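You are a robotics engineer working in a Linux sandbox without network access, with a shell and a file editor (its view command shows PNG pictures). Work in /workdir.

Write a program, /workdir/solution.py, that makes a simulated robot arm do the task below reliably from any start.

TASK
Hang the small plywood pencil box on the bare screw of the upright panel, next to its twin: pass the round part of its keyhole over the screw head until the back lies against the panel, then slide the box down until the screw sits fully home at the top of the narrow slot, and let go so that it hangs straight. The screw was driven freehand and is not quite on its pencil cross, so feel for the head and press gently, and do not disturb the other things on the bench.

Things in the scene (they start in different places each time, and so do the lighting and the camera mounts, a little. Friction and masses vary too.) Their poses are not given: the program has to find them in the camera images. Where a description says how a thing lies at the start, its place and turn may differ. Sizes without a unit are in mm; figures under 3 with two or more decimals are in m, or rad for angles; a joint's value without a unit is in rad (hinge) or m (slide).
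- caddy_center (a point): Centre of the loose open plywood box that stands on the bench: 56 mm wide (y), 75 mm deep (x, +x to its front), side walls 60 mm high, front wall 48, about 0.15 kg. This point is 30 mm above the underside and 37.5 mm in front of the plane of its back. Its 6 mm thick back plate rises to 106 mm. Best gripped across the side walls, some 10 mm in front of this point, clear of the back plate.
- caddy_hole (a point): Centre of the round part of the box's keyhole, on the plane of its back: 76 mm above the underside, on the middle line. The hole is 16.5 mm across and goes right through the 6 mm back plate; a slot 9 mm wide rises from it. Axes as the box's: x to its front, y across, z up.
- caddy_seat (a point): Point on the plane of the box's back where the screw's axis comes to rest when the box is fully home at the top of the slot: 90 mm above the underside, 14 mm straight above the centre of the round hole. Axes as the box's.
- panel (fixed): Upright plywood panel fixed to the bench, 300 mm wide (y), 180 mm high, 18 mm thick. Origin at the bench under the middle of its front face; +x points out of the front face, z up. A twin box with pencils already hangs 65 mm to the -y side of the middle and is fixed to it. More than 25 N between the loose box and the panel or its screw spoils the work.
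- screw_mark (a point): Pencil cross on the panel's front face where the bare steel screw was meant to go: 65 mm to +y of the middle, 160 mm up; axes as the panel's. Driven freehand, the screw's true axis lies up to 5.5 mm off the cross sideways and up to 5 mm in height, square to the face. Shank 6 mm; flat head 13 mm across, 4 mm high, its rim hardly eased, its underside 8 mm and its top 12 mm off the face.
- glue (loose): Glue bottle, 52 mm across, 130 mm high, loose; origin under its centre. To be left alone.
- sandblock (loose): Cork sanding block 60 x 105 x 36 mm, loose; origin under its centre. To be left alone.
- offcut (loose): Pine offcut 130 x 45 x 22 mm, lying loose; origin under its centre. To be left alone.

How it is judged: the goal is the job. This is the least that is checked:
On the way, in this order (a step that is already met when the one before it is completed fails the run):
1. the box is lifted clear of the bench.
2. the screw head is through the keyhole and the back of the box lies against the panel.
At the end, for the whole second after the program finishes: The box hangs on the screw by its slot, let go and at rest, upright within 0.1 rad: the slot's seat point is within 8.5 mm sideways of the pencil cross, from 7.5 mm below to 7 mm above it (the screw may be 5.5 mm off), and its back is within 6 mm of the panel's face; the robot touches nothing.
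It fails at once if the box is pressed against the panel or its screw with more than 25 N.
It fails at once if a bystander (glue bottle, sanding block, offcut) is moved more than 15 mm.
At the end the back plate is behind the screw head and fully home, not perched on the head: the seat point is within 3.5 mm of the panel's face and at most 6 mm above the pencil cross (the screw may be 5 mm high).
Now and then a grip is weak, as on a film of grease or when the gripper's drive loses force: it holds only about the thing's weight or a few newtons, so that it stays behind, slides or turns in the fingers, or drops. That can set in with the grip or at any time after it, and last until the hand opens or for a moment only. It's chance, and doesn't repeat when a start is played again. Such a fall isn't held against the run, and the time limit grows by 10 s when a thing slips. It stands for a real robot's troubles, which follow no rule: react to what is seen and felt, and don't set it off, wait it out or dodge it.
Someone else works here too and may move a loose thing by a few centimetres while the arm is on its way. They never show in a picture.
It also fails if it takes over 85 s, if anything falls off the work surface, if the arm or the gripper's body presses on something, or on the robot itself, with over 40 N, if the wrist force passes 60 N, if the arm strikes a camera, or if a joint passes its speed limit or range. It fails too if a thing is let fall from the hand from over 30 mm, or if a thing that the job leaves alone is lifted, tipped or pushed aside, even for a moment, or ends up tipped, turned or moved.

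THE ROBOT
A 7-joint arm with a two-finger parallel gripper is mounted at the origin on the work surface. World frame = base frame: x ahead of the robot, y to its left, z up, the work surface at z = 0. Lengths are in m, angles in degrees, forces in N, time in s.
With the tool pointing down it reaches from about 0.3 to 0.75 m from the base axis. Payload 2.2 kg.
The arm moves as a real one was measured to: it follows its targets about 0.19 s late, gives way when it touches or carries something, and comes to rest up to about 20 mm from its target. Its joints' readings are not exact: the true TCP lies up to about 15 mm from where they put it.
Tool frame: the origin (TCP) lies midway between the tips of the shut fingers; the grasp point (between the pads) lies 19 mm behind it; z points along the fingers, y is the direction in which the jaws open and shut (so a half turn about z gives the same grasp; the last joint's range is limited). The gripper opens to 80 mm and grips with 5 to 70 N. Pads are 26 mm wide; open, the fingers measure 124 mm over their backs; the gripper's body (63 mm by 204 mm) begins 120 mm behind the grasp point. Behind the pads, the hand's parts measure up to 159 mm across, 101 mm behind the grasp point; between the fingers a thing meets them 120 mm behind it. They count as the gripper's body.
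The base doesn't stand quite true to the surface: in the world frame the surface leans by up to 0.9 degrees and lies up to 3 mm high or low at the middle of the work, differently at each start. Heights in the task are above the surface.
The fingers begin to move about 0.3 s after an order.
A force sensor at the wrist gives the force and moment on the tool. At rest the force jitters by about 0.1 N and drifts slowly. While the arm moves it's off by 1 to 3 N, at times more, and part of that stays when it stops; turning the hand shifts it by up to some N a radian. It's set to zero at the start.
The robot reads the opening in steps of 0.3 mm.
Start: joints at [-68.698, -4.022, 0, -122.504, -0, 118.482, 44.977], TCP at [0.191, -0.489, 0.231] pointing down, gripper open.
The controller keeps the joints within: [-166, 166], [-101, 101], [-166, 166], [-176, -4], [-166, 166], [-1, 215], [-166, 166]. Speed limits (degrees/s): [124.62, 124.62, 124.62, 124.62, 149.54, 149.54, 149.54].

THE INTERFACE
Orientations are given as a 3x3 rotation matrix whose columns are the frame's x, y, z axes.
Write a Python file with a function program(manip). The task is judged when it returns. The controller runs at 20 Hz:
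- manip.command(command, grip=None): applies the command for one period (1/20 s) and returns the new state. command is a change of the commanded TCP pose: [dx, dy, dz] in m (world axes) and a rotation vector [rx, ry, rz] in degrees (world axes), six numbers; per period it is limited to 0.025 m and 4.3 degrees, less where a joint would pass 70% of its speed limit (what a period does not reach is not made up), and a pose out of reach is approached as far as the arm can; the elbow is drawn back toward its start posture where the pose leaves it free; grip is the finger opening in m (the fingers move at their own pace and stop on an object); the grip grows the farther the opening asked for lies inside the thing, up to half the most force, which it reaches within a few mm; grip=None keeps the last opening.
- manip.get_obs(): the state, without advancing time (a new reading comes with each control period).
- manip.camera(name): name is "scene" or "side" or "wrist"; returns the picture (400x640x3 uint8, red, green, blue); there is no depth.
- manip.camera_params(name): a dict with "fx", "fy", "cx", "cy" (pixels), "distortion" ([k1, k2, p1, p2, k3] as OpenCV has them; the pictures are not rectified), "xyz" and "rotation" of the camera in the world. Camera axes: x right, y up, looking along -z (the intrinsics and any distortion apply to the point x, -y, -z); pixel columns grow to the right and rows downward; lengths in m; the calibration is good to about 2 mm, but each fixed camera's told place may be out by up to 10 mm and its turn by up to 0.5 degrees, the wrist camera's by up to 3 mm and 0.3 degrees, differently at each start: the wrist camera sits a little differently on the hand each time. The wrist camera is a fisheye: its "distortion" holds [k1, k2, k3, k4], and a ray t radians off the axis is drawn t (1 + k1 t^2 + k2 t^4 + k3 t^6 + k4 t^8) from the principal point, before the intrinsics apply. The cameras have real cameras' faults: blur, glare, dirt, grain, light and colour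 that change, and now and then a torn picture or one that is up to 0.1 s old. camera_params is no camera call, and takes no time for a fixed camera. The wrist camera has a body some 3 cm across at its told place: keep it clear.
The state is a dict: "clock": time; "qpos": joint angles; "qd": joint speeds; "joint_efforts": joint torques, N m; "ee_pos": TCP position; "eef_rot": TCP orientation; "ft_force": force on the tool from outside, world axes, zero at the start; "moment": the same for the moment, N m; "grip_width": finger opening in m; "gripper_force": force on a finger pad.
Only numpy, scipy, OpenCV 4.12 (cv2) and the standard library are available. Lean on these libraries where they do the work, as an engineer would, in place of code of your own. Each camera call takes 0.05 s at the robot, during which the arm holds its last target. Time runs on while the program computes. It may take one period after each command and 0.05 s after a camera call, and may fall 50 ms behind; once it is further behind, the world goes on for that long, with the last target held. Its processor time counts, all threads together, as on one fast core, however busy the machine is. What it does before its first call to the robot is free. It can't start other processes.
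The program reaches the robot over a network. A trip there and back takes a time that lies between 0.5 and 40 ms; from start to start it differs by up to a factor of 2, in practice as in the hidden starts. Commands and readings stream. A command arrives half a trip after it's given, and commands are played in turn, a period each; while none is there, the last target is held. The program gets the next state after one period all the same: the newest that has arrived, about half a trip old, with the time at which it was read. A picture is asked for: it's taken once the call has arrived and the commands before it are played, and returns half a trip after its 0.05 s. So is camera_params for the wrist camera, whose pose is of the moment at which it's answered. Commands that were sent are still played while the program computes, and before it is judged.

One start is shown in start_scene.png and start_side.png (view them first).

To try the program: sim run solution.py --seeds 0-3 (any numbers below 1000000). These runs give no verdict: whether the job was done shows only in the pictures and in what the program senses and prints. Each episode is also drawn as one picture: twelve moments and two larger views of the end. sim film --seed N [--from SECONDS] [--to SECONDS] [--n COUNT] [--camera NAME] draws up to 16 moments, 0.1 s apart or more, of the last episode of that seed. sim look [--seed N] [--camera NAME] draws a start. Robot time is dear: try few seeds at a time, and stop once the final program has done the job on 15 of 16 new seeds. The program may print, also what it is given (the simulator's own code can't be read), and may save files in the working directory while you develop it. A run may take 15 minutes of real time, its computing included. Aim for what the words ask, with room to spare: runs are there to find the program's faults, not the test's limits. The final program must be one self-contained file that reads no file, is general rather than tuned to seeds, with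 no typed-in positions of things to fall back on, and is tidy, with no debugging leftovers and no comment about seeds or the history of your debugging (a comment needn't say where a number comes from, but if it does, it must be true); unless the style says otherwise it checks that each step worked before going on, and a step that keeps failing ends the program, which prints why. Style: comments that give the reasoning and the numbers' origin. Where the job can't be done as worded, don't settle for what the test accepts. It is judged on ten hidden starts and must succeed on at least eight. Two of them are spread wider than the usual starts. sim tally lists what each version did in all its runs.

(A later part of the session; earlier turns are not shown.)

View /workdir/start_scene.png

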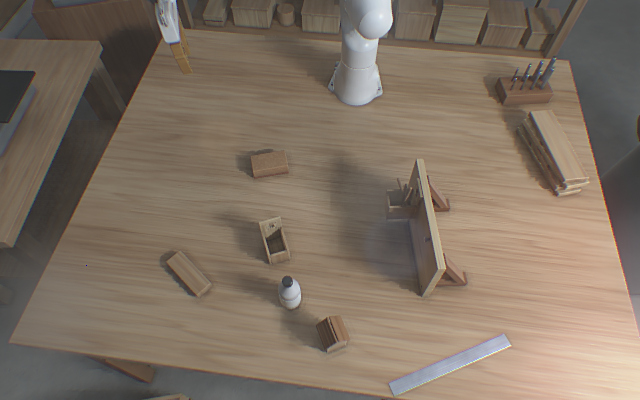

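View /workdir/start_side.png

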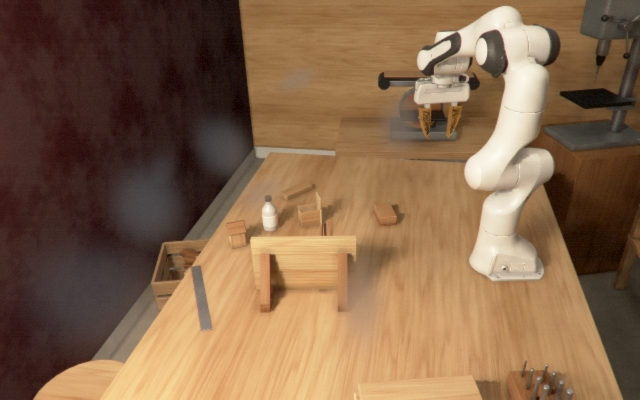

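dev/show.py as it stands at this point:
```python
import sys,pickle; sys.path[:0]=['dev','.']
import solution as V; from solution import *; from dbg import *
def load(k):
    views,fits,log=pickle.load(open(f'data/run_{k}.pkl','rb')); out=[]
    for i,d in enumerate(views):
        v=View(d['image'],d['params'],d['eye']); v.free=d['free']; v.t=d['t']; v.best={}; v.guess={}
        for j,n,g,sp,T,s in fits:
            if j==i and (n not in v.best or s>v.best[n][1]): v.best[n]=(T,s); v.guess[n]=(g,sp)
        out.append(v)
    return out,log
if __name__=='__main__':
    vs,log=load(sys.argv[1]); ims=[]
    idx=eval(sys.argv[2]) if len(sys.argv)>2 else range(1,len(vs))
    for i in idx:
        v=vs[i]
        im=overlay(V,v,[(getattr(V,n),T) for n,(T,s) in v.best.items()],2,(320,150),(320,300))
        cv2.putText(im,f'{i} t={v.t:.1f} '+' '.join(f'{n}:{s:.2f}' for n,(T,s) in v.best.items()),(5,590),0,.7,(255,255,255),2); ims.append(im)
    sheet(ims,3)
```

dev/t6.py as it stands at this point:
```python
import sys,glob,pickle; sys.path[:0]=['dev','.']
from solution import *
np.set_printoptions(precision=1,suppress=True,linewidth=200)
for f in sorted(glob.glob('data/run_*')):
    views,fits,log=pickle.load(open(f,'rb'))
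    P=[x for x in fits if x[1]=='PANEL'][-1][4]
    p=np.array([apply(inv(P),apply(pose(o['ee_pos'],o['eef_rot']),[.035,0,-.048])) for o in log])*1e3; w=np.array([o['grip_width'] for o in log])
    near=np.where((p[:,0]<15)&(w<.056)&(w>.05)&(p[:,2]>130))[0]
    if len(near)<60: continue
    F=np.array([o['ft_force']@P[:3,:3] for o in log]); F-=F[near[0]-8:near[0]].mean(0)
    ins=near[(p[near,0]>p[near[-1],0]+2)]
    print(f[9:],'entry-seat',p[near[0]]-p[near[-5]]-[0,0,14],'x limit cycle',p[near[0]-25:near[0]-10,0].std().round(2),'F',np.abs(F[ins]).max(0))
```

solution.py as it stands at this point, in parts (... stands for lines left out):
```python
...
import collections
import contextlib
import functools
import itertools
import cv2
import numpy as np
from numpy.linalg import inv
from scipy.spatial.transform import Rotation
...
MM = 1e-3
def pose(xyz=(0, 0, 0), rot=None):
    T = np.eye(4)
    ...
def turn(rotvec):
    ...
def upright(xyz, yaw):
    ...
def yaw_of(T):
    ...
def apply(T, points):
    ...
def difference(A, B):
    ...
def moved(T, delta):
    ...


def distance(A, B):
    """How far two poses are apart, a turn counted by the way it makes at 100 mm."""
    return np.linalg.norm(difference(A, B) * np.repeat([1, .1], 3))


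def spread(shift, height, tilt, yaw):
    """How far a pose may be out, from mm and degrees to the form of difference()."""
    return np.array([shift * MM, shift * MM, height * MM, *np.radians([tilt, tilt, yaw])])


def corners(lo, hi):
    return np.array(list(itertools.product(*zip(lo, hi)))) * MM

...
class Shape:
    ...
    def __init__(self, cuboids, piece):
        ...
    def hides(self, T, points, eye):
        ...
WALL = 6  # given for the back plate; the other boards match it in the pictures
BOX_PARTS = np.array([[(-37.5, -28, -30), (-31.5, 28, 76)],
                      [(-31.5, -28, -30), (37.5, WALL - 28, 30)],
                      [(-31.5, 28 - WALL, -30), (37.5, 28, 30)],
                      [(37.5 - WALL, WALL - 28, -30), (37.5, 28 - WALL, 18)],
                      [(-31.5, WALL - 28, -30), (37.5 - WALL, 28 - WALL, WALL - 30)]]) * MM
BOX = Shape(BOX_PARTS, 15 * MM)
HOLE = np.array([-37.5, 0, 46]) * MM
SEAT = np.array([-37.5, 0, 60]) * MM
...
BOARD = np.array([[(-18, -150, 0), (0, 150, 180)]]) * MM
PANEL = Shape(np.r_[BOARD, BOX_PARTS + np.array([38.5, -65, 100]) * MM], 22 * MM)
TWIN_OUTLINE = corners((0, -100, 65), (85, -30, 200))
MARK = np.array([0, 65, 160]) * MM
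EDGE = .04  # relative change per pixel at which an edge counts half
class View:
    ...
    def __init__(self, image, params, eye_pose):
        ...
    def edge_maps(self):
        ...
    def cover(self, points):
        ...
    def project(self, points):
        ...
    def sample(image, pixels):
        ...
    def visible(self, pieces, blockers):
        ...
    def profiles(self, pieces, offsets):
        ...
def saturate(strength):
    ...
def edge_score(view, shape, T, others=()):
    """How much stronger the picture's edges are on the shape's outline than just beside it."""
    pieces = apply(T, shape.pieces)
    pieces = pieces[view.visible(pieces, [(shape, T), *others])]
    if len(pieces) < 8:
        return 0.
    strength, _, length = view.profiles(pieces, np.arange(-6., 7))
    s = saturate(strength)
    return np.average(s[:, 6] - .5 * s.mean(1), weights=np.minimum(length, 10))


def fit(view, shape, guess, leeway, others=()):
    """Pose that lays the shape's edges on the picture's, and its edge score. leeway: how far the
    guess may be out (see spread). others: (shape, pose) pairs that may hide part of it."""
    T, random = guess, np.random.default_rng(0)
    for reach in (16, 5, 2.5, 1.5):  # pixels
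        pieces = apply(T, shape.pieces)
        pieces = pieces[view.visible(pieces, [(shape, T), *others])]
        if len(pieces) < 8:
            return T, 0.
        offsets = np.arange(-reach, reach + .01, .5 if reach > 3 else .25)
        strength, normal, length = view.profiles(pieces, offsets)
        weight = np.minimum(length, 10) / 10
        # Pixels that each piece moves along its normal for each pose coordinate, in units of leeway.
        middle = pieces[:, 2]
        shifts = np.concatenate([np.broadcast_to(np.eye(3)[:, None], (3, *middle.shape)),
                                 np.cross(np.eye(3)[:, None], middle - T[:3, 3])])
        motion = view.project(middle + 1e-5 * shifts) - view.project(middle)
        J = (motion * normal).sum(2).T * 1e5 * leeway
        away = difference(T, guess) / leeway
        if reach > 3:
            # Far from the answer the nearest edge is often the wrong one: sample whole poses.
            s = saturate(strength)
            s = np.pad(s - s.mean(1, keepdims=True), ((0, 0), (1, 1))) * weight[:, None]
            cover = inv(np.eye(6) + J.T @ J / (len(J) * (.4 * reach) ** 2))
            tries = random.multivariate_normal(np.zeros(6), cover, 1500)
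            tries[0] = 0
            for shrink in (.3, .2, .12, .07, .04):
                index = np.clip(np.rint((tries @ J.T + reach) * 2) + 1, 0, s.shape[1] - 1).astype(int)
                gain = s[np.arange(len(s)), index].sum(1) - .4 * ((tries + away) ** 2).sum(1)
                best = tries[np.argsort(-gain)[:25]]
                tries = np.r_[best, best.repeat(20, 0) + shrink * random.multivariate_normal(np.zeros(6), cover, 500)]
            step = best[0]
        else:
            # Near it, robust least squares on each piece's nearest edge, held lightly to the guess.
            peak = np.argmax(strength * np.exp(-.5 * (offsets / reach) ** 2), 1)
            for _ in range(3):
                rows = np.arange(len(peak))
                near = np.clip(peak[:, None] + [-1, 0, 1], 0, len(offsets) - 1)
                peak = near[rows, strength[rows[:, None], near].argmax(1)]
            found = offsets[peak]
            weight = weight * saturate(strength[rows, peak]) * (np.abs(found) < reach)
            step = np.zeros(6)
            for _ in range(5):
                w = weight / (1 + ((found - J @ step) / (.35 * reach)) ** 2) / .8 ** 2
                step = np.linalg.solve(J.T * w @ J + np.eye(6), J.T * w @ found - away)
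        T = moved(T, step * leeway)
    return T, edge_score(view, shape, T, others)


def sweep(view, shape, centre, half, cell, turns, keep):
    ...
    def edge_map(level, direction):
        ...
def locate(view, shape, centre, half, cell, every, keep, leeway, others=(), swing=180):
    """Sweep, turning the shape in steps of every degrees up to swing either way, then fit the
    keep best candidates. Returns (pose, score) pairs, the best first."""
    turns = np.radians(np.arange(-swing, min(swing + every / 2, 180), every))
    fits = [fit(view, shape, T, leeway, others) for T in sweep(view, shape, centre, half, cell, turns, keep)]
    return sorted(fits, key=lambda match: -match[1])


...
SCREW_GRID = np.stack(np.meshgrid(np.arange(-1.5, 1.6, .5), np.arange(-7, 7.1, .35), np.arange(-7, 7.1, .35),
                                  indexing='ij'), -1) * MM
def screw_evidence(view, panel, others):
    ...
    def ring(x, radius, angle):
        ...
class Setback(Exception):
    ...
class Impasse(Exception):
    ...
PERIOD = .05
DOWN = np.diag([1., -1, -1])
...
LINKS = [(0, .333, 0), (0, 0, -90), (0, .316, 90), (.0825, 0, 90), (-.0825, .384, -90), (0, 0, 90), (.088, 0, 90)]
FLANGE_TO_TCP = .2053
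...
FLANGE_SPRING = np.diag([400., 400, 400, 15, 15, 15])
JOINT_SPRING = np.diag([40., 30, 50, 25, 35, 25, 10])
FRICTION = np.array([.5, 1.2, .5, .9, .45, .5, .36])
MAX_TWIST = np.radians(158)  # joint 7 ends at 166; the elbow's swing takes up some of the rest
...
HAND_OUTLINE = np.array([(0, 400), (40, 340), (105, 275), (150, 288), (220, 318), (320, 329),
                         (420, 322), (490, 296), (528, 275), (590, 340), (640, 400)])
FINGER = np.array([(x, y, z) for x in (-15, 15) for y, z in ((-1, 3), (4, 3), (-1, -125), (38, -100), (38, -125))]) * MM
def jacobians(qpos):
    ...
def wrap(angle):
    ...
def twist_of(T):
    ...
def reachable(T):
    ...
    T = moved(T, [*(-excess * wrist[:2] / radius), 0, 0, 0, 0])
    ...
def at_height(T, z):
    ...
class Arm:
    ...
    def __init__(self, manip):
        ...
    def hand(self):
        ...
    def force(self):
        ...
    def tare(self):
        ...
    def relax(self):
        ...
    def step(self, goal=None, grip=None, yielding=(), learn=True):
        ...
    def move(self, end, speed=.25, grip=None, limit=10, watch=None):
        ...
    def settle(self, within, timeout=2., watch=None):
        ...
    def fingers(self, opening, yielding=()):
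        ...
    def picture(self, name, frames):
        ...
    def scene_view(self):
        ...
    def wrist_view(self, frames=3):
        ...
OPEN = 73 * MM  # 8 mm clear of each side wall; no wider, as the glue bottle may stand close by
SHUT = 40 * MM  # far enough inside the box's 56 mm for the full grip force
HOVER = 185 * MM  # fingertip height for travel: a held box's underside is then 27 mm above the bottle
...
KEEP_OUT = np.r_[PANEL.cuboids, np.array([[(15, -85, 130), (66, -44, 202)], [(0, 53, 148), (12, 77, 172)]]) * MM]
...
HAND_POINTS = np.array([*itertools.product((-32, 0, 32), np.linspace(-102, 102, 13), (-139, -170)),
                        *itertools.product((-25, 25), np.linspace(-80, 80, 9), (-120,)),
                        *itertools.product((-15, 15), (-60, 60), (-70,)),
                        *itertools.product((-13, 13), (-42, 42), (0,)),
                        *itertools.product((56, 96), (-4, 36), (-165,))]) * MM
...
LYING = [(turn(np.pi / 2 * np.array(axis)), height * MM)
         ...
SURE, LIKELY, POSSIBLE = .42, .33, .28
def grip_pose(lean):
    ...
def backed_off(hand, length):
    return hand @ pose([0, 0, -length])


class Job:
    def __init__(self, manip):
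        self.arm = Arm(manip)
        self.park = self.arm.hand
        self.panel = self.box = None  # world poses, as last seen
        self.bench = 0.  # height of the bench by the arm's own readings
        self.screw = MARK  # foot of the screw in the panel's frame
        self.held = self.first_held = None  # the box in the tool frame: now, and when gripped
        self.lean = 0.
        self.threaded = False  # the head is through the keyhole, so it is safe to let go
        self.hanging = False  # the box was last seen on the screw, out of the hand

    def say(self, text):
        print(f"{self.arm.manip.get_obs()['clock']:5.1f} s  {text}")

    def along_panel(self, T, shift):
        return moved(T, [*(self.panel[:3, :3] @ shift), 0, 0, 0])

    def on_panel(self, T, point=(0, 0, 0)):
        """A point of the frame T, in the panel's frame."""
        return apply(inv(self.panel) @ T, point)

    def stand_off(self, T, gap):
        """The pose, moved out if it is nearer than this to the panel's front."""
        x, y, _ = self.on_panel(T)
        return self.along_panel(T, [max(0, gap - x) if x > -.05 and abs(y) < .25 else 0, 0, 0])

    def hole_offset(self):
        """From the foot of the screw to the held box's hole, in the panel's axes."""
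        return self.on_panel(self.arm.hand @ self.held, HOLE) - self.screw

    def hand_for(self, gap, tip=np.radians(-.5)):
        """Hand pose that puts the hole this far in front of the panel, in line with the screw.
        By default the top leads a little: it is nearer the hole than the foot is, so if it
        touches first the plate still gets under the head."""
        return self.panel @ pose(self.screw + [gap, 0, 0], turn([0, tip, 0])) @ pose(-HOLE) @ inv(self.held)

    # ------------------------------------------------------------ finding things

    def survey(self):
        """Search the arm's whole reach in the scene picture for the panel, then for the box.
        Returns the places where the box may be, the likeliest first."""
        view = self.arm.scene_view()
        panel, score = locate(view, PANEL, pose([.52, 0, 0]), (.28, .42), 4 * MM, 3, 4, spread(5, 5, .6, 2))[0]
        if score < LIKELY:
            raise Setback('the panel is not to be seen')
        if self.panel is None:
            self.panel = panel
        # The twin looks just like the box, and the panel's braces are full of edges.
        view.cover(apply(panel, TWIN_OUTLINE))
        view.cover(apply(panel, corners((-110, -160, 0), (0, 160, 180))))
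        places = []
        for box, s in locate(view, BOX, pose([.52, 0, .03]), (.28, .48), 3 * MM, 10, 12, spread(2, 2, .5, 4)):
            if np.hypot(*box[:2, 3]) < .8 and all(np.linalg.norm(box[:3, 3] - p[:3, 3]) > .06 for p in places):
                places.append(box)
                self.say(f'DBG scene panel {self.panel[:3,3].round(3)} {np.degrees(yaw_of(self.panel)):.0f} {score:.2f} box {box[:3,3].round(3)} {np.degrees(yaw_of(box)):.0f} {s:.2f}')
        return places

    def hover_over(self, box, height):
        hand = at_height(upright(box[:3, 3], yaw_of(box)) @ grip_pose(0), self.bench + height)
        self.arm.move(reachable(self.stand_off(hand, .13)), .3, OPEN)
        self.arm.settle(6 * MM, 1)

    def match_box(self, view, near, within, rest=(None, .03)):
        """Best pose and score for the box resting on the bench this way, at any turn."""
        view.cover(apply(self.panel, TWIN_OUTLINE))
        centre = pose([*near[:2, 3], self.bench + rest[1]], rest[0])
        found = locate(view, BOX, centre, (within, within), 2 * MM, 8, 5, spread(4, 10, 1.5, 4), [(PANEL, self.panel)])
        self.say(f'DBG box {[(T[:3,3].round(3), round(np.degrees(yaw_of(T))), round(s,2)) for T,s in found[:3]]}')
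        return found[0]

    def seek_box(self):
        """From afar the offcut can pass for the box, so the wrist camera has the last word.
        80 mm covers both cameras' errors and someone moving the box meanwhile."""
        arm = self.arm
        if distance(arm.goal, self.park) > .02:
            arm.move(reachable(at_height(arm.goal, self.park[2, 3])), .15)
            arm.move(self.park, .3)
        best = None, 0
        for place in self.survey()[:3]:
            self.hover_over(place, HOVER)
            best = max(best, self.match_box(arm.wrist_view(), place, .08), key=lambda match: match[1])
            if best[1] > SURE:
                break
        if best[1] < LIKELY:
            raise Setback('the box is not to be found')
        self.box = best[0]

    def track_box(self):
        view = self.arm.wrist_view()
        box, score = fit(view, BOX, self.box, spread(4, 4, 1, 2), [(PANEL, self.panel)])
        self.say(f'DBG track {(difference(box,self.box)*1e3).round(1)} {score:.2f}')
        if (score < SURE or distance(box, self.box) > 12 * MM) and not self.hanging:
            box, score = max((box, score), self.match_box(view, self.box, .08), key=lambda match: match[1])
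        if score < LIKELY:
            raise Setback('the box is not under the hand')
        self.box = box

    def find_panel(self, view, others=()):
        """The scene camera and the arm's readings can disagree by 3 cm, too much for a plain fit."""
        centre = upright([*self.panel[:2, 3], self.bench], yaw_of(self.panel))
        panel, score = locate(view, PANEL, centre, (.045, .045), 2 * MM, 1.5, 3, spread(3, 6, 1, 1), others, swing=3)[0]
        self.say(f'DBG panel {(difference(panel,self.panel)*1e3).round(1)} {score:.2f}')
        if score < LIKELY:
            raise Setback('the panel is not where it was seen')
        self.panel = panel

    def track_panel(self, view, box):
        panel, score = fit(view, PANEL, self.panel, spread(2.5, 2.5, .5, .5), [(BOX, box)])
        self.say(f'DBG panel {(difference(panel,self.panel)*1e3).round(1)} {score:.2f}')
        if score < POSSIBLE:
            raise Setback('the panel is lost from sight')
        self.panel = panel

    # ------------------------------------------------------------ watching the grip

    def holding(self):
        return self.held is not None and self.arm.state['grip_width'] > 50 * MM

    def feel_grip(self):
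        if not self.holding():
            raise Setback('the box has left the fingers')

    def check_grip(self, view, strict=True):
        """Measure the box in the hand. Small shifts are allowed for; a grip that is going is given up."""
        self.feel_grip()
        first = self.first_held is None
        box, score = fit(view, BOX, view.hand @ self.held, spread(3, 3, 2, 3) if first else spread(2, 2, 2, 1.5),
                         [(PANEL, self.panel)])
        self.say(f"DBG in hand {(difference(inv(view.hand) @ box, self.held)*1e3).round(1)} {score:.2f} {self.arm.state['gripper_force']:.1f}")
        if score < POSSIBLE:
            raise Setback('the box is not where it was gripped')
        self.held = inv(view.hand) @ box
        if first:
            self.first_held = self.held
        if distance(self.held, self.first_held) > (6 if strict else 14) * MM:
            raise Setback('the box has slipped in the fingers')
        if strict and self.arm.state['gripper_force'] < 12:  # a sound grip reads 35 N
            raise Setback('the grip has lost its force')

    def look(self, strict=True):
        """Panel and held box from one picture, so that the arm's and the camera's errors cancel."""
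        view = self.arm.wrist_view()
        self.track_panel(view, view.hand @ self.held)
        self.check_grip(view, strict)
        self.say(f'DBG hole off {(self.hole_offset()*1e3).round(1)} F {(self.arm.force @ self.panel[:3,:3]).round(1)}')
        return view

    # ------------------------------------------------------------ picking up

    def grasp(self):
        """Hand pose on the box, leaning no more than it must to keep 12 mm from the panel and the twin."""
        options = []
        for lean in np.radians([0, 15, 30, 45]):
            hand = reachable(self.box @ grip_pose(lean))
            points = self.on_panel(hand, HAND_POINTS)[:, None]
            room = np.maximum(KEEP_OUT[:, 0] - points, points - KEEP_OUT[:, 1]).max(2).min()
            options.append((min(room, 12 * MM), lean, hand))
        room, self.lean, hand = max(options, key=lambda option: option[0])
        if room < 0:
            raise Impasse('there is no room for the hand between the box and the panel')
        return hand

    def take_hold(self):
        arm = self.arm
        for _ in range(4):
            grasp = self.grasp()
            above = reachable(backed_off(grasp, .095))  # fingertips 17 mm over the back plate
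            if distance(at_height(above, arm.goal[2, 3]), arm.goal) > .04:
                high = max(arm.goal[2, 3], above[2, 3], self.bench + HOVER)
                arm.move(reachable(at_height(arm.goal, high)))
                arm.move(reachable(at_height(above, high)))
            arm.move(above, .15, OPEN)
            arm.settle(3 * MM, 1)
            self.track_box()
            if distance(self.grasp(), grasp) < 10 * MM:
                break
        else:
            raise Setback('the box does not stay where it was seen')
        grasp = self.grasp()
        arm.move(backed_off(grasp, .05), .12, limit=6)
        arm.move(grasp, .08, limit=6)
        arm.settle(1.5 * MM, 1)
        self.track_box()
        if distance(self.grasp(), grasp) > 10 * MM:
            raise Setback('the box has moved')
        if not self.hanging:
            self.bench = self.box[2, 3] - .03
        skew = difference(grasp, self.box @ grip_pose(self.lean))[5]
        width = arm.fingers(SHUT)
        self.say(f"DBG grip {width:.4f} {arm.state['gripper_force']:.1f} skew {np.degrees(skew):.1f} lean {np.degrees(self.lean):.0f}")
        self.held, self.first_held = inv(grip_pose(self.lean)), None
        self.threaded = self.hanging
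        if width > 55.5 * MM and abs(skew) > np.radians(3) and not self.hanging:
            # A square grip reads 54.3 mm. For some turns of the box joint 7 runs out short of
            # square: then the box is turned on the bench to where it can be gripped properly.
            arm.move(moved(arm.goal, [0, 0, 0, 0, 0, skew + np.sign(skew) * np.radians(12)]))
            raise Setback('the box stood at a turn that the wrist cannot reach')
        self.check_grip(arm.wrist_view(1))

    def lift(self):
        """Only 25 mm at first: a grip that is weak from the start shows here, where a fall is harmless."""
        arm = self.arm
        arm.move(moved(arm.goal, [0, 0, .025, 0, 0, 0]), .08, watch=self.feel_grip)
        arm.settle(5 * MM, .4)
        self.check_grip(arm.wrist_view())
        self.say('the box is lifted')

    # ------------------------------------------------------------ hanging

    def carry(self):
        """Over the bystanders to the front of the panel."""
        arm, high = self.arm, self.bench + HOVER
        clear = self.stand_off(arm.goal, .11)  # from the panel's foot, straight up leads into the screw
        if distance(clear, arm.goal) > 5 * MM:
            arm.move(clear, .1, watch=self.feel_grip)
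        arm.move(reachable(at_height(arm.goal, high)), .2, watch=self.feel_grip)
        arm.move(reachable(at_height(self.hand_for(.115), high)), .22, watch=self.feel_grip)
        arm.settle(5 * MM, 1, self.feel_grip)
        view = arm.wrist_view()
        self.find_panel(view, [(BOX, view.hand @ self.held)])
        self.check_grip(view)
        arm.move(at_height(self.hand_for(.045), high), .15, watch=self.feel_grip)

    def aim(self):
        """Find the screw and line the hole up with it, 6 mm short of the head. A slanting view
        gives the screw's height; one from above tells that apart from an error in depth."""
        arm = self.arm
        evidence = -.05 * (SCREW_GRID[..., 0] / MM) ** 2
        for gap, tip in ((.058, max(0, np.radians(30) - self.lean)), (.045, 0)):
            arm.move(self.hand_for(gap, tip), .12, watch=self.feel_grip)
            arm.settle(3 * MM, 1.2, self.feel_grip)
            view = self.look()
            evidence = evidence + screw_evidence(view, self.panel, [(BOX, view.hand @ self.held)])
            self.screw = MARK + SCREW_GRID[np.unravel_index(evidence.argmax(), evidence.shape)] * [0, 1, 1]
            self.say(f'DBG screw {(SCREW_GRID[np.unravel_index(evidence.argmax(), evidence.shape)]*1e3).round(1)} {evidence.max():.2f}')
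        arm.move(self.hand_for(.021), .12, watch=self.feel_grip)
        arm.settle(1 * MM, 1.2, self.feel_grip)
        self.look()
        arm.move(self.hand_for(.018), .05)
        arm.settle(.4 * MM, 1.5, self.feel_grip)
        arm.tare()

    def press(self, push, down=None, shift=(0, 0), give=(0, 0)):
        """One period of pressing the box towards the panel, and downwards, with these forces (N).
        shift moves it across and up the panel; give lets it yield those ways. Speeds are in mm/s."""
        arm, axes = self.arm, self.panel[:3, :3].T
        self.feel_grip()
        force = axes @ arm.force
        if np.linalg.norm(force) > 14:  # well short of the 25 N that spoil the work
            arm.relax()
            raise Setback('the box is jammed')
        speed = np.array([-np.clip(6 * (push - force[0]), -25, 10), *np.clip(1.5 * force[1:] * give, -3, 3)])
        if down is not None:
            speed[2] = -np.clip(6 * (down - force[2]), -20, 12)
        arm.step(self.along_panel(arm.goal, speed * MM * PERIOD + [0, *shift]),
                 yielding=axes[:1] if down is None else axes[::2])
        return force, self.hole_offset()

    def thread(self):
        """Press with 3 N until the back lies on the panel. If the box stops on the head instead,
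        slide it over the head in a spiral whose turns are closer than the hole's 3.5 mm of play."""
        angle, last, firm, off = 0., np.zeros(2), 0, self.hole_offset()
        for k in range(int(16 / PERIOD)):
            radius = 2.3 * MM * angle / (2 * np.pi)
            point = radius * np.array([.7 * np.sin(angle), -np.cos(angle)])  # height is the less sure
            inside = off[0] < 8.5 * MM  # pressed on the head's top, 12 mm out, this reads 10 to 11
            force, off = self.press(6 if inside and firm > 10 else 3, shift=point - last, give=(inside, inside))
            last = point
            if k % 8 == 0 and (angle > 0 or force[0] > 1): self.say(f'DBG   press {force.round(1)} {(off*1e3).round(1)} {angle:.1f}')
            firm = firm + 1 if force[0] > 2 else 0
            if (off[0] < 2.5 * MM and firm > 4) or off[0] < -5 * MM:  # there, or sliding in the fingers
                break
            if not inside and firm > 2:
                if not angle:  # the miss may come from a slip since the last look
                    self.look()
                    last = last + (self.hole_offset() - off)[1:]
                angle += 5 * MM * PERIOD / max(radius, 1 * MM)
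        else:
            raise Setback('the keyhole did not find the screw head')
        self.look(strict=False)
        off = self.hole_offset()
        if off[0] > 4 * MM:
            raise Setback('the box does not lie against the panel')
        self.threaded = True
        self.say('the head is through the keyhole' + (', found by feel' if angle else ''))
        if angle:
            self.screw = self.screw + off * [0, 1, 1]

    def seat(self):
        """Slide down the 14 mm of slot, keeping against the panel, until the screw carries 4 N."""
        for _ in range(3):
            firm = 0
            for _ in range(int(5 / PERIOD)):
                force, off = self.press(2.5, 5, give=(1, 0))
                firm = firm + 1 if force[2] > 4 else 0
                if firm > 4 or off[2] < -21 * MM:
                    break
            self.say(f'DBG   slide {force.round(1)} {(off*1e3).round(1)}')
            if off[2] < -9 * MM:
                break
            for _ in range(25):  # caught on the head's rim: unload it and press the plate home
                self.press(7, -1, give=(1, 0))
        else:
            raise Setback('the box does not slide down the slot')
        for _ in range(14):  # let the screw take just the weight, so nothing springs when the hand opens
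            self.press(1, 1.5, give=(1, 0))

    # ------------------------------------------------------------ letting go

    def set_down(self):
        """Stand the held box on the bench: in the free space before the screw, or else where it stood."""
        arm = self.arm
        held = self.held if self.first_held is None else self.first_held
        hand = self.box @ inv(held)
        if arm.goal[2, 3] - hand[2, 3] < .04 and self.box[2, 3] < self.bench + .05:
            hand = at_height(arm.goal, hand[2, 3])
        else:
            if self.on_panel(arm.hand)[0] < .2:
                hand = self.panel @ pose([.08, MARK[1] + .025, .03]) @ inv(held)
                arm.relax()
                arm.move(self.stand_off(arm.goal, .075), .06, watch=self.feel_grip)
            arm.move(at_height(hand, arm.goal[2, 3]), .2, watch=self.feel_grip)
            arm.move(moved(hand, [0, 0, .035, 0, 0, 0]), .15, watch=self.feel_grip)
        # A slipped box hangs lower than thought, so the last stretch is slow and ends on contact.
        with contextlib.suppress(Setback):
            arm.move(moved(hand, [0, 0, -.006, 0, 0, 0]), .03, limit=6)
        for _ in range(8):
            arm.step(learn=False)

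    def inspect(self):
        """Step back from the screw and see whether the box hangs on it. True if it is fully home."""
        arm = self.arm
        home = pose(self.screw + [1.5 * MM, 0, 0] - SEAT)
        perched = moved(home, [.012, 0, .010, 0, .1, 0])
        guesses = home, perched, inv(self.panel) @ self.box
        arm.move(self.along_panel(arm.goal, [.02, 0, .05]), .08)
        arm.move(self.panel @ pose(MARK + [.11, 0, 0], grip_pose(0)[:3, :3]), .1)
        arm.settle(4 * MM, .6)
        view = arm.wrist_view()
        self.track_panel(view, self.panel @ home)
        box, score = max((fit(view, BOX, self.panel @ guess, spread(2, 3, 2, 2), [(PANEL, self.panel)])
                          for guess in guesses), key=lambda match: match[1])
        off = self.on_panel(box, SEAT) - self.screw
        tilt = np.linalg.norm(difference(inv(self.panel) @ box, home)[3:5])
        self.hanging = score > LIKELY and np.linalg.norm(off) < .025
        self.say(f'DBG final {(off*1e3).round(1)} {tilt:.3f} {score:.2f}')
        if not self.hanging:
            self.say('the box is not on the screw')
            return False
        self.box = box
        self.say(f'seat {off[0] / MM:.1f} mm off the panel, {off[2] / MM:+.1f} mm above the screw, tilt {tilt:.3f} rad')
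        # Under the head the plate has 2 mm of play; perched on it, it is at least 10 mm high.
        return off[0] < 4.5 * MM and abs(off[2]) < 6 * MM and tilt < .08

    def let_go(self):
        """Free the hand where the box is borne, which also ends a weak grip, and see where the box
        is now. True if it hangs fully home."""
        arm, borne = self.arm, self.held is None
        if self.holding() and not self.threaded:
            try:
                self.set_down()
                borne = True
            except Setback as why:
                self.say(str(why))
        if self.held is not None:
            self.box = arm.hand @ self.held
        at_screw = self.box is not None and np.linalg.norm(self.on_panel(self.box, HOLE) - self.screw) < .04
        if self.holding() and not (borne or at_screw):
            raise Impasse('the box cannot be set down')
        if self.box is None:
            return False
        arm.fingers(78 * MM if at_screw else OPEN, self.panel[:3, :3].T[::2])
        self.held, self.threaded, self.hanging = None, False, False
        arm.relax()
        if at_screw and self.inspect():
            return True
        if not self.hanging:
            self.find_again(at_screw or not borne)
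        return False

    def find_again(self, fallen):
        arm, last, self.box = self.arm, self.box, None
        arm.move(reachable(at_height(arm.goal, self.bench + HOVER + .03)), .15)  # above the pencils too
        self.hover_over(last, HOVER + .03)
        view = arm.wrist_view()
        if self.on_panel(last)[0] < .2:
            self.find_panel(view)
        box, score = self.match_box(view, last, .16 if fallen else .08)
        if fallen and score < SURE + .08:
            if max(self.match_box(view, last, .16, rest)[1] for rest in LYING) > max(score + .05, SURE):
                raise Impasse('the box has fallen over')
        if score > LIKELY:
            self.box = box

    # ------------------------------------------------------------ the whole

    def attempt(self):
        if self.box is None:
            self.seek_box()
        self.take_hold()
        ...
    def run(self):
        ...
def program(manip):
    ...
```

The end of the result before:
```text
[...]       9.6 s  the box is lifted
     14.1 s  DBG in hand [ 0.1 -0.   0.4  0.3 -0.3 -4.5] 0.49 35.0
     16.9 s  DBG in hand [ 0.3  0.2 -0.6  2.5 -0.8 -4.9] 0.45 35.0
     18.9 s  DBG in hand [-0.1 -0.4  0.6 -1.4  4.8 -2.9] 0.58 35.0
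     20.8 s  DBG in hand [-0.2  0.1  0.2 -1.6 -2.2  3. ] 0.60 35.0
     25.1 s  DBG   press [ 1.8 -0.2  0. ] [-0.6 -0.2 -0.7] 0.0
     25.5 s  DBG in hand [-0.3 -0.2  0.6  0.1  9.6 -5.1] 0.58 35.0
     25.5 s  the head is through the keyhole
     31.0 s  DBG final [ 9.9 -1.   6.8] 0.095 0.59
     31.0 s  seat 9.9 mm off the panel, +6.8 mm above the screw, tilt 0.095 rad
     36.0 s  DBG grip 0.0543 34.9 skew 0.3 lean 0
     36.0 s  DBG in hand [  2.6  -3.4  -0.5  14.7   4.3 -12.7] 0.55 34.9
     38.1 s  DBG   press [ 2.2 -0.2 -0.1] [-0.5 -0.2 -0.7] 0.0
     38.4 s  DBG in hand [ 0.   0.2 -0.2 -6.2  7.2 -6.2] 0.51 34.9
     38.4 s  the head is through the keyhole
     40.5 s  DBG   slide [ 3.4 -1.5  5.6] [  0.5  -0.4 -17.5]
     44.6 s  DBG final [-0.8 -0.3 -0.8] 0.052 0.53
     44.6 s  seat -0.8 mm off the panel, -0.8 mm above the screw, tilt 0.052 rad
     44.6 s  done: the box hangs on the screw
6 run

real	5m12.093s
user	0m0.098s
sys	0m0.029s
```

```bash
cd /workdir; sim film --seed 14 --from 11 --to 14 --n 12 --camera side;  sim film --seed 10 --from 13.8 --to 15.3 --n 12 --camera scene; python3 - <<'E'
import sys; sys.path[:0]=['dev','.']
from show import *
np.set_printoptions(precision=1,suppress=True,linewidth=200)
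ims=[]
for k,idx in ((2201802,(4,5)),(2183530,(7,)),(2177432,(6,7,8))):
    vs,log=load(k)
    for i in idx:
        v=vs[i]; im=overlay(V,v,[(getattr(V,n),T) for n,(T,s) in v.best.items()],2,(320,200),(320,300)); cv2.putText(im,f'{k} {i} t={v.t:.1f}',(5,590),0,.7,(255,255,255),2); ims.append(im)
sheet(ims,3)
vs,log=load(2201802)
for o in log:
    if 9.4<o['clock']<11.5: print(round(o['clock'],2),o['ee_pos']*1e3,o['ft_force'],round(o['grip_width'],4),round(o['gripper_force'],1))
E
```

View /workdir/m.png

```text
picture: /workdir/pics/part_1_14.png
picture: /workdir/pics/part_2_10.png
9.42 [ 556.4 -210.6   34.2] [ 0.5 -0.1  0. ] 0.0714 0.0
9.47 [ 556.5 -210.4   34.2] [ 0.5 -0.1  0. ] 0.0675 0.0
9.52 [ 556.5 -210.3   34.1] [-1.   0.2 -0.1] 0.063 0.2
9.57 [ 556.3 -210.1   34. ] [-0.2  0.1  0.5] 0.0582 0.3
9.62 [ 556.2 -210.    34. ] [ 0.8 -0.1 -0.1] 0.054 35.1
9.67 [ 556.2 -210.    34. ] [ 1.  -0.   0.1] 0.054 35.0
9.72 [ 556.2 -210.    34. ] [ 1.  -0.   0.6] 0.054 35.0
9.77 [ 556.2 -210.1   34. ] [0.8 0.  0.8] 0.054 35.0
9.88 [ 556.2 -210.    34. ] [ 0.8 -0.1  0.7] 0.0554 12.9
9.93 [ 556.2 -210.    34. ] [ 0.8 -0.2  0.8] 0.0554 12.7
9.98 [ 556.2 -210.    34. ] [ 0.8 -0.1  0.6] 0.0554 12.7
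10.03 [ 556.2 -210.1   34.1] [ 0.7 -0.1 -0.9] 0.0554 12.7
10.08 [ 556.2 -210.1   34.1] [ 0.7 -0.2 -1.2] 0.0554 12.7
10.13 [ 556.3 -210.1   34.5] [ 0.8 -0.3 -1.4] 0.0554 12.7
10.18 [ 556.2 -210.2   35.4] [ 0.7  0.2 -1.8] 0.0552 12.7
10.23 [ 556.2 -210.2   36.9] [ 0.7  0.5 -1.6] 0.0552 12.7
10.28 [ 556.2 -210.3   39. ] [-0.2 -0.1 -0.9] 0.0552 12.7
10.33 [ 556.3 -210.3   41.7] [-0.4 -0.7 -1.4] 0.0552 12.7
10.38 [ 556.5 -210.4   44.7] [ 0.1 -0.5 -1. ] 0.0549 12.7
10.43 [ 556.5 -210.4   47.8] [ 0.1 -0.3 -1.4] 0.0549 12.7
10.48 [ 556.5 -210.4   50.7] [ 0.4 -0.2 -0.6] 0.0546 12.7
10.53 [ 556.5 -210.4   53.3] [-0.2 -0.  -0.1] 0.0543 12.7
10.58 [ 556.5 -210.4   55.4] [ 0.2 -0.2 -0.5] 0.054 12.7
10.63 [ 556.5 -210.3   56.9] [ 0.6 -0.5 -0.8] 0.054 12.7
10.68 [ 556.5 -210.4   57.9] [ 0.3 -0.1 -0.7] 0.0538 12.7
10.73 [ 556.5 -210.4   58.4] [ 0.4  0.1 -1. ] 0.0538 12.7
10.78 [ 556.5 -210.4   58.5] [ 0.6 -0.1 -0.9] 0.0538 12.7
10.83 [ 556.5 -210.4   58.5] [ 0.6 -0.  -1.1] 0.0538 12.7
11.06 [ 556.5 -210.4   58.5] [ 0.7  0.1 -0.8] 0.0538 12.7
11.11 [ 556.5 -210.4   58.5] [ 0.7  0.  -0.8] 0.0538 12.7
11.16 [ 556.5 -210.4   58.5] [ 0.8 -0.  -1.2] 0.0538 12.7
11.21 [ 556.4 -210.4   58.7] [ 1.  -0.1 -1.8] 0.0538 12.7
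11.26 [ 556.3 -210.4   59.5] [ 1.   0.2 -1.4] 0.0535 12.7
11.31 [ 556.3 -210.4   61.5] [ 0.7  0.5 -1.7] 0.0532 12.6
11.36 [ 556.3 -210.5   65. ] [ 0.4 -0.3 -2.2] 0.0515 12.6
11.41 [ 556.7 -210.8   70.4] [ 1.  -0.2 -0.3] 0.0442 0.0
11.46 [ 557.3 -211.2   77.8] [ 0.8  0.2 -0.7] 0.0414 0.0
```

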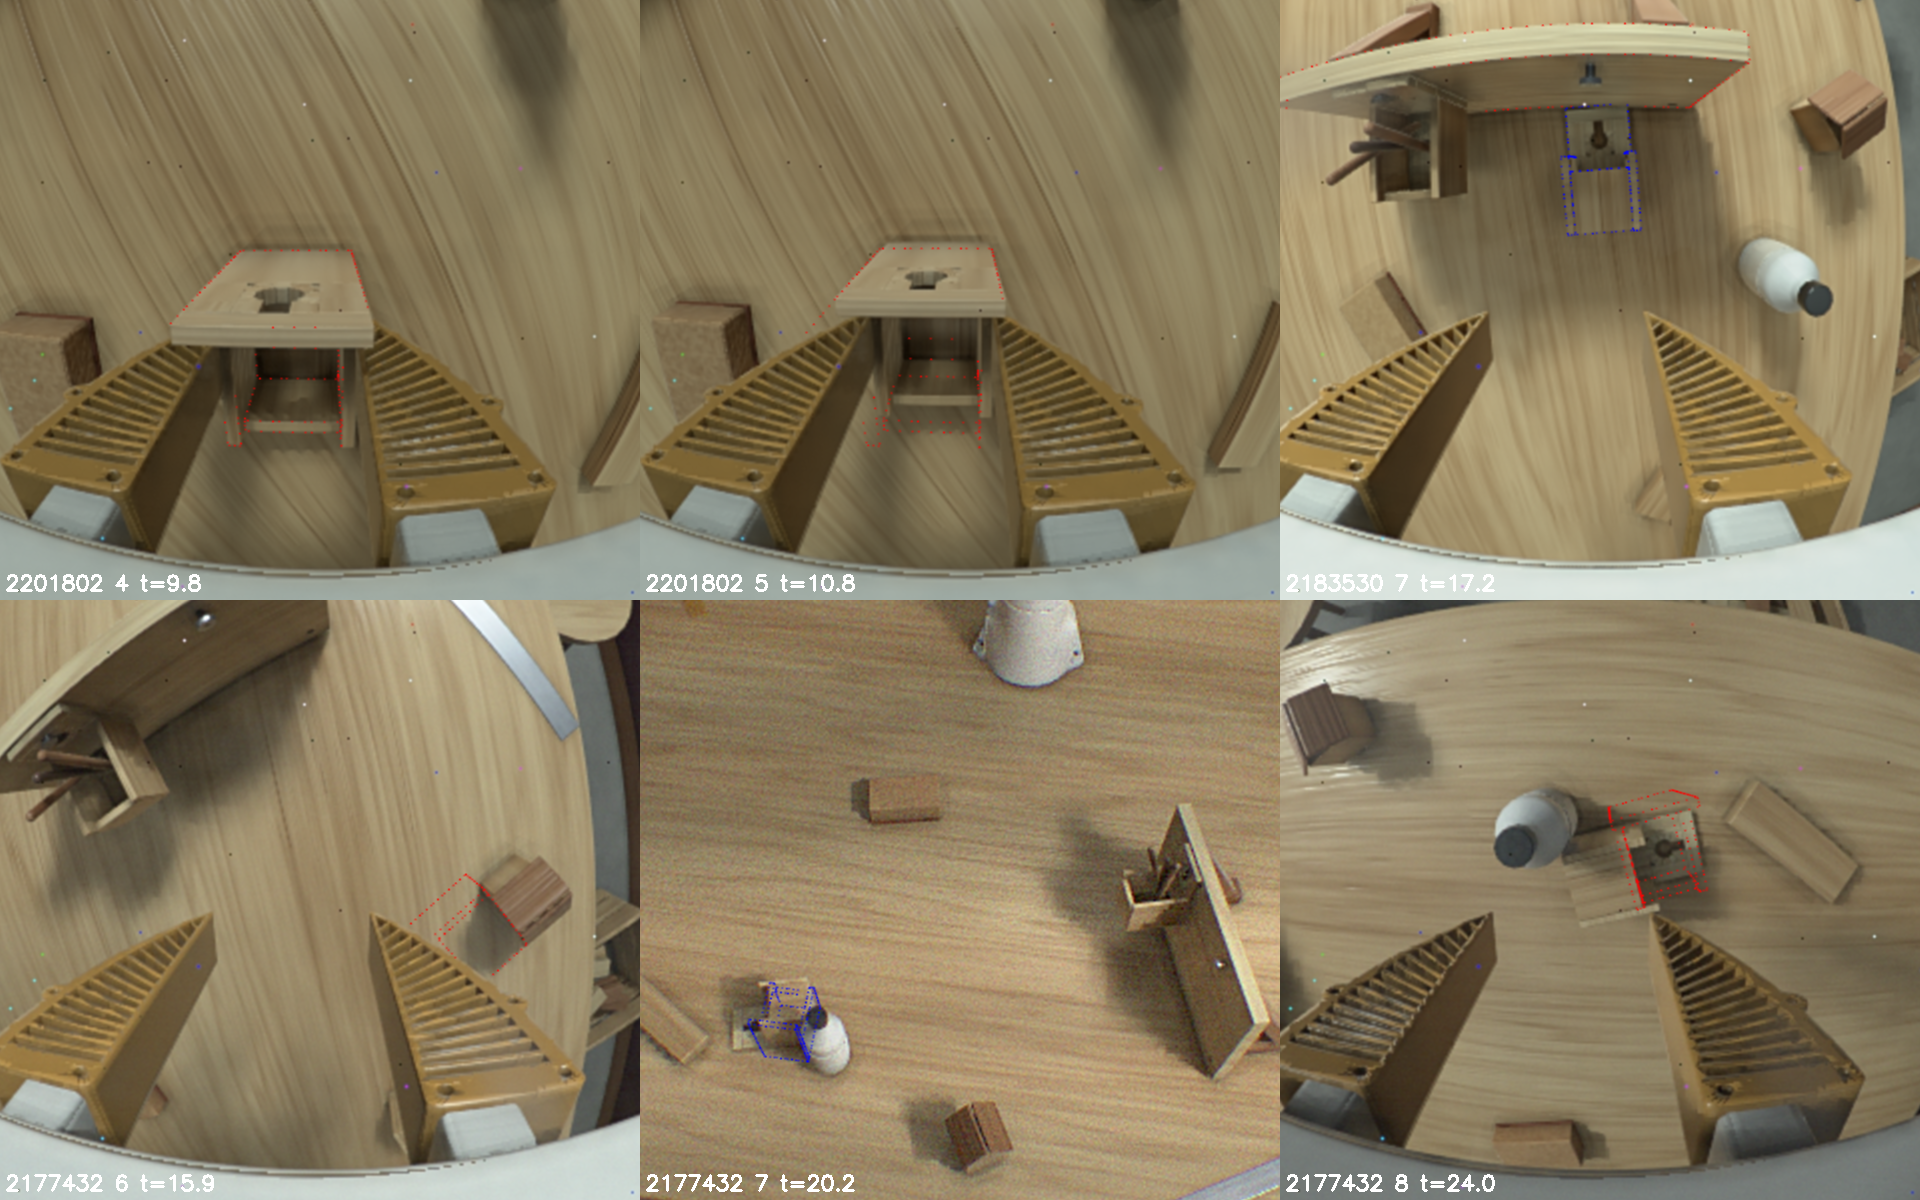

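```bash
cd /workdir; python3 - <<'E'
s=open('solution.py').read()
def rep(a,b):
    global s
    assert s.count(a)==1,(a,s.count(a)); s=s.replace(a,b)
rep('''    return np.average(s[:, 6] - .5 * s.mean(1), weights=np.minimum(length, 10))''','''    weight = np.minimum(length, 10)
    # A mostly hidden shape can match a stray edge or two; under 300 pixels of outline count for less.
    return weight @ (s[:, 6] - .5 * s.mean(1)) / max(weight.sum(), 300)''')
rep('''    T, random = guess, np.random.default_rng(0)
''','''    T, random = guess, np.random.default_rng(0)
    units = np.kron(np.eye(2), guess[:3, :3]) * leeway
''')
rep(".T * 1e5 * leeway",".T * 1e5 @ units");rep("difference(T, guess) / leeway","np.linalg.solve(units, difference(T, guess))");rep("moved(T, step * leeway)","moved(T, units @ step)")
rep('''def spread(shift, height, tilt, yaw):
    """How far a pose may be out, from mm and degrees to the form of difference()."""
    return np.array([shift * MM, shift * MM, height * MM, *np.radians([tilt, tilt, yaw])])''','''def spread(shifts, turns):
    """How far a pose may be out along (mm) and about (degrees) its own axes, in m and rad."""
    return np.r_[np.array(shifts) * MM, np.radians(turns)]''')
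rep('''        box, score = fit(view, BOX, view.hand @ self.held, spread(3, 3, 2, 3) if first else spread(2, 2, 2, 1.5),
                         [(PANEL, self.panel)])
''','''        # Between flat pads the box can only slide and pitch. Slid far down, it needs a guess of its own.
        leeway = spread((3, 3, 3), (1, 2, 1.5)) if first else spread((2, .7, 2), (.5, 2.5, .5))
        box, score = max((fit(view, BOX, view.hand @ self.held @ pose([0, 0, -slid]), leeway, [(PANEL, self.panel)])
                          for slid in (0, .01, .02)), key=score_of)
''')
rep("fit(view, BOX, self.panel @ guess, spread(2, 3, 2, 2)","fit(view, BOX, self.panel @ guess, spread((2, 2, 3), (1.2, 2, 1.5))")
import re
s=re.sub(r"spread\(([\d.]+), ([\d.]+), ([\d.]+), ([\d.]+)\)",r"spread((\1, \1, \2), (\3, \3, \4))",s)
s=s.replace("key=lambda match: match[1]","key=score_of").replace("key=lambda match: -match[1]","key=score_of, reverse=True")
rep("def fit(view","def score_of(match):\n    return match[1]\n\n\ndef fit(view")
rep('''        if strict and self.arm.state['gripper_force'] < 12:  # a sound grip reads 35 N
            raise Setback('the grip has lost its force')
''','')
rep('''    def feel_grip(self):
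        if not self.holding():
            raise Setback('the box has left the fingers')
''','''    def feel_grip(self, strict=True):
        if not self.holding():
            raise Setback('the box has left the fingers')
        if strict and self.arm.state['gripper_force'] < 22:  # a sound grip reads 29 to 35 N
            raise Setback('the grip has lost its force')
''')
rep('''        self.feel_grip()
        first =''','''        self.feel_grip(strict)
        first =''')
rep('''        self.feel_grip()
        force = axes''','''        self.feel_grip(strict=False)  # once on the screw, going on is the best answer to a weak grip
        force = axes''')
rep('''            force, off = self.press(6 if''','''            self.feel_grip(strict=not inside)
            force, off = self.press(6 if''')
rep("arm.settle(5 * MM, .4)","arm.settle(5 * MM, .4, self.feel_grip)")
old=s[s.index("    def set_down(self):"):s.index("        # A slipped box hangs lower")]
rep(old,'''    def set_down(self):
        """Stand the held box on the bench: in the free space before the screw, or else where it stood."""
        arm, watch = self.arm, functools.partial(self.feel_grip, strict=False)
        held = self.held if self.first_held is None else self.first_held
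        hand = self.box @ inv(held)
        if self.at_panel:
            hand = self.panel @ pose([.08, MARK[1] + .025, .03]) @ inv(held)
            if self.on_panel(arm.hand)[0] < .07:
                arm.relax()
                arm.move(self.stand_off(arm.goal, .075), .06, watch=watch)
        elif arm.goal[2, 3] - hand[2, 3] < .04:
            hand = at_height(arm.goal, hand[2, 3])
        if arm.goal[2, 3] - hand[2, 3] > .04:
            if distance(at_height(hand, arm.goal[2, 3]), arm.goal) > .015:
                arm.move(at_height(hand, arm.goal[2, 3]), .2, watch=watch)
            arm.move(moved(hand, [0, 0, .035, 0, 0, 0]), .2, watch=watch)
''')
rep("        self.threaded = self.hanging\n","        self.threaded = self.at_panel = self.hanging\n        self.fallen = False\n")
rep('''        self.check_grip(view)
        arm.move(at_height''','''        self.at_panel = True
        self.check_grip(view)
        arm.move(at_height''')
rep("        self.threaded = False  # the head","        self.at_panel = False  # the box has been carried there, and the panel seen from close by\n        self.fallen = False  # the box has been lost from a height\n        self.threaded = False  # the head")
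old=s[s.index("    def match_box("):s.index("    def seek_box(")]
rep(old,'''    def match_box(self, view, near, within):
        """Best pose and score for the box standing on the bench, at any turn."""
        def best(rest, height):
            centre = pose([*near[:2, 3], self.bench + height], rest)
            return locate(view, BOX, centre, (within, within), 2 * MM, 8, 5, spread((4, 4, 10), (1.5, 1.5, 4)),
                          [(PANEL, self.panel)])[0]

        view.cover(apply(self.panel, TWIN_OUTLINE))
        box, score = best(None, .03)
        self.say(f'DBG box {box[:3,3].round(3)} {np.degrees(yaw_of(box)):.0f} {score:.2f}')
        if self.fallen and score < .5 and max(best(*rest)[1] for rest in LYING) > max(score + .05, SURE):
            raise Impasse('the box has fallen over, and this program cannot stand it up')
        return box, score

''')
old=s[s.index("        if not self.hanging:\n            self.find_again"):s.index("    # ------------------------------------------------------------ the whole")]
rep(old,'''        if not self.hanging:
            self.fallen |= at_screw or not borne
            self.find_again()
        return False

    def find_again(self):
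        """Look for the box on the bench around where it left the hand."""
        arm, last, self.box = self.arm, self.box, None
        arm.move(reachable(at_height(arm.goal, self.bench + HOVER + .03)), .15)  # above the pencils too
        self.hover_over(last, HOVER + .03)
        view = arm.wrist_view()
        if self.on_panel(last)[0] < .2:
            self.find_panel(view)
        box, score = self.match_box(view, last, .16 if self.fallen else .08)
        if score > (SURE if self.fallen else LIKELY):
            self.box = box

''')
rep("perched on it, it is at least 10 mm high.","perched on the head, it stands about 9 mm off.")
open('solution.py','w').write(s)
E
cat > dev/t8.py <<'E'
import sys,glob,pickle; sys.path[:0]=['dev','.']
from show import *
np.set_printoptions(precision=2,suppress=True,linewidth=220)
C=lambda v: inv(np.diag([1,-1,-1,1])@v.to_camera)
for f in sorted(glob.glob('data/run_*')):
    vs,log=load(f[9:-4]); P=vs[0].best['PANEL'][0]; t=np.array([o['clock'] for o in log]); w=np.array([o['grip_width'] for o in log])
    out=[];held=None
    for v in vs[1:]:
        if 'PANEL' in v.best: P=v.best['PANEL'][0]
        if 'BOX' not in v.best or not .05<w[np.searchsorted(t,v.t)]<.056:
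            if held is not None: break
            continue
        if held is None: held=h0=inv(C(v))@v.best['BOX'][0]; continue
        box,s=max((fit(v,BOX,C(v)@held@pose([0,0,-d]),spread((2,.7,2),(.5,2.5,.5)),[(PANEL,P)]) for d in (0,.01,.02)),key=score_of)
        held=inv(C(v))@box; out.append(f'{distance(held,h0)*1e3:.1f}/{s:.2f}')
    print(f[9:-4],'scene %.2f>%.2f'%(vs[0].best['BOX'][1],edge_score(vs[0],BOX,vs[0].best['BOX'][0])),'hover %.2f>%.2f'%(vs[1].best['BOX'][1],edge_score(vs[1],BOX,vs[1].best['BOX'][0])),*out)
for k,i in((2180441,8),(2183530,7),(2177432,8),(2197833,10),(2201802,16)):
    vs,log=load(k)
    for i,v in enumerate(vs):
      if i>5 and len(v.distortion)==4 and 'BOX' in v.best and v.guess['BOX'][1][2]>.009:
        P=[u for u in vs[:i+1] if 'PANEL' in u.best][-1].best['PANEL'][0]; b=v.best['BOX'][0]
        print(k,i,np.array([locate(v,BOX,pose([*b[:2,3],h+.004],r),(.16,.16),.002,8,5,spread((4,4,10),(1.5,1.5,4)),[(PANEL,P)])[0][1] for r,h in [(None,.03)]+LYING]))
        if i>9: break
E
python3 dev/t8.py
```

```text
2112030 scene 0.45>0.44 hover 0.51>0.51 0.1/0.54 0.8/0.58 0.6/0.47 0.8/0.53 1.0/0.45 1.8/0.55
2123560 scene 0.38>0.38 hover 0.58>0.58 0.2/0.60 0.5/0.49 0.7/0.45 0.9/0.58 1.1/0.60 2.0/0.57
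2136143 scene 0.46>0.36 hover 0.58>0.58 0.4/0.52 0.4/0.60 0.5/0.62 0.6/0.63 0.8/0.58 1.0/0.56 1.5/0.53 2.0/0.53
2146811 scene 0.46>0.44 hover 0.56>0.56 0.5/0.56 0.6/0.51 0.9/0.52 0.8/0.62 1.1/0.61 1.8/0.47
2157325 scene 0.54>0.42 hover 0.59>0.59 0.2/0.63 0.6/0.60 0.9/0.50 0.9/0.60 0.4/0.57 6.9/0.49
2165523 scene 0.49>0.39 hover 0.54>0.54 0.1/0.62 0.6/0.62 0.8/0.54 0.8/0.53 1.4/0.59 7.6/0.48
2171008 scene 0.50>0.36 hover 0.48>0.48 0.2/0.53 0.5/0.59 0.7/0.61 0.8/0.59 1.2/0.60 1.1/0.61 1.1/0.61 1.9/0.59
2177432 scene 0.45>0.35 hover 0.57>0.57 0.3/0.56
2178595 scene 0.57>0.53 hover 0.49>0.49 0.3/0.44 0.4/0.54 1.2/0.33 1.0/0.56 1.1/0.48 1.5/0.43
2180441 scene 0.45>0.36 hover 0.56>0.56 0.3/0.61 0.9/0.60
2181881 scene 0.52>0.46 hover 0.53>0.53 0.2/0.52 0.5/0.58 0.9/0.59 0.7/0.55 0.8/0.52 6.5/0.49
2182490 scene 0.52>0.50 hover 0.56>0.56 0.1/0.64 0.5/0.61 0.5/0.61 0.6/0.58 0.8/0.54 1.0/0.52 1.6/0.46 2.1/0.43
2183530 scene 0.48>0.45 hover 0.58>0.58 0.5/0.58
2185100 scene 0.54>0.40 hover 0.44>0.44 0.3/0.51 1.0/0.57 1.1/0.55 0.8/0.59 1.7/0.61 1.4/0.55
2185317 scene 0.58>0.40 hover 0.55>0.55 0.2/0.59 0.6/0.51 0.6/0.51 0.8/0.50 0.9/0.38 0.9/0.43 1.2/0.49 2.2/0.51
2186167 scene 0.49>0.48 hover 0.53>0.53 0.2/0.54 0.9/0.64 0.8/0.60 0.8/0.57 0.5/0.60 1.3/0.54
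2197833 scene 0.54>0.41 hover 0.58>0.58 0.3/0.56 0.5/0.57 0.5/0.50 0.7/0.57 0.9/0.57
2201213 scene 0.52>0.48 hover 0.58>0.53 0.7/0.56 0.6/0.60 0.6/0.61 0.6/0.64 1.0/0.59 1.0/0.48
2201802 scene 0.52>0.38 hover 0.54>0.54 23.0/0.58
2205003 scene 0.48>0.39 hover 0.59>0.59 0.3/0.61 0.9/0.59 1.3/0.54 1.6/0.62 1.6/0.58 1.5/0.50
2211080 scene 0.47>0.34 hover 0.54>0.54 0.4/0.53 0.8/0.57 1.1/0.56 1.0/0.52 1.5/0.57 6.1/0.47
2213687 scene 0.52>0.42 hover 0.53>0.53 0.4/0.59 0.7/0.63 0.8/0.64 0.5/0.57 0.8/0.56 1.0/0.49
2218342 scene 0.55>0.51 hover 0.48>0.48 0.2/0.58 0.3/0.55 0.9/0.53 1.5/0.59 1.4/0.56 1.3/0.53 1.2/0.53 1.6/0.46
2228301 scene 0.49>0.46 hover 0.55>0.55 0.5/0.49
2180441 8 [0.49 0.41 0.45 0.2  0.25]
2183530 7 [0.3  0.37 0.34 0.31 0.51]
2177432 6 [0.32 0.37 0.34 0.28 0.31]
2177432 8 [0.26 0.5  0.41 0.41 0.49]
2177432 9 [0.33 0.44 0.46 0.44 0.43]
2177432 10 [0.26 0.44 0.48 0.51 0.42]
2197833 11 [0.57 0.39 0.37 0.2  0.43]
2201802 6 [0.51 0.47 0.45 0.43 0.35]
2201802 17 [0.6  0.64 0.54 0.56 0.5 ]
```

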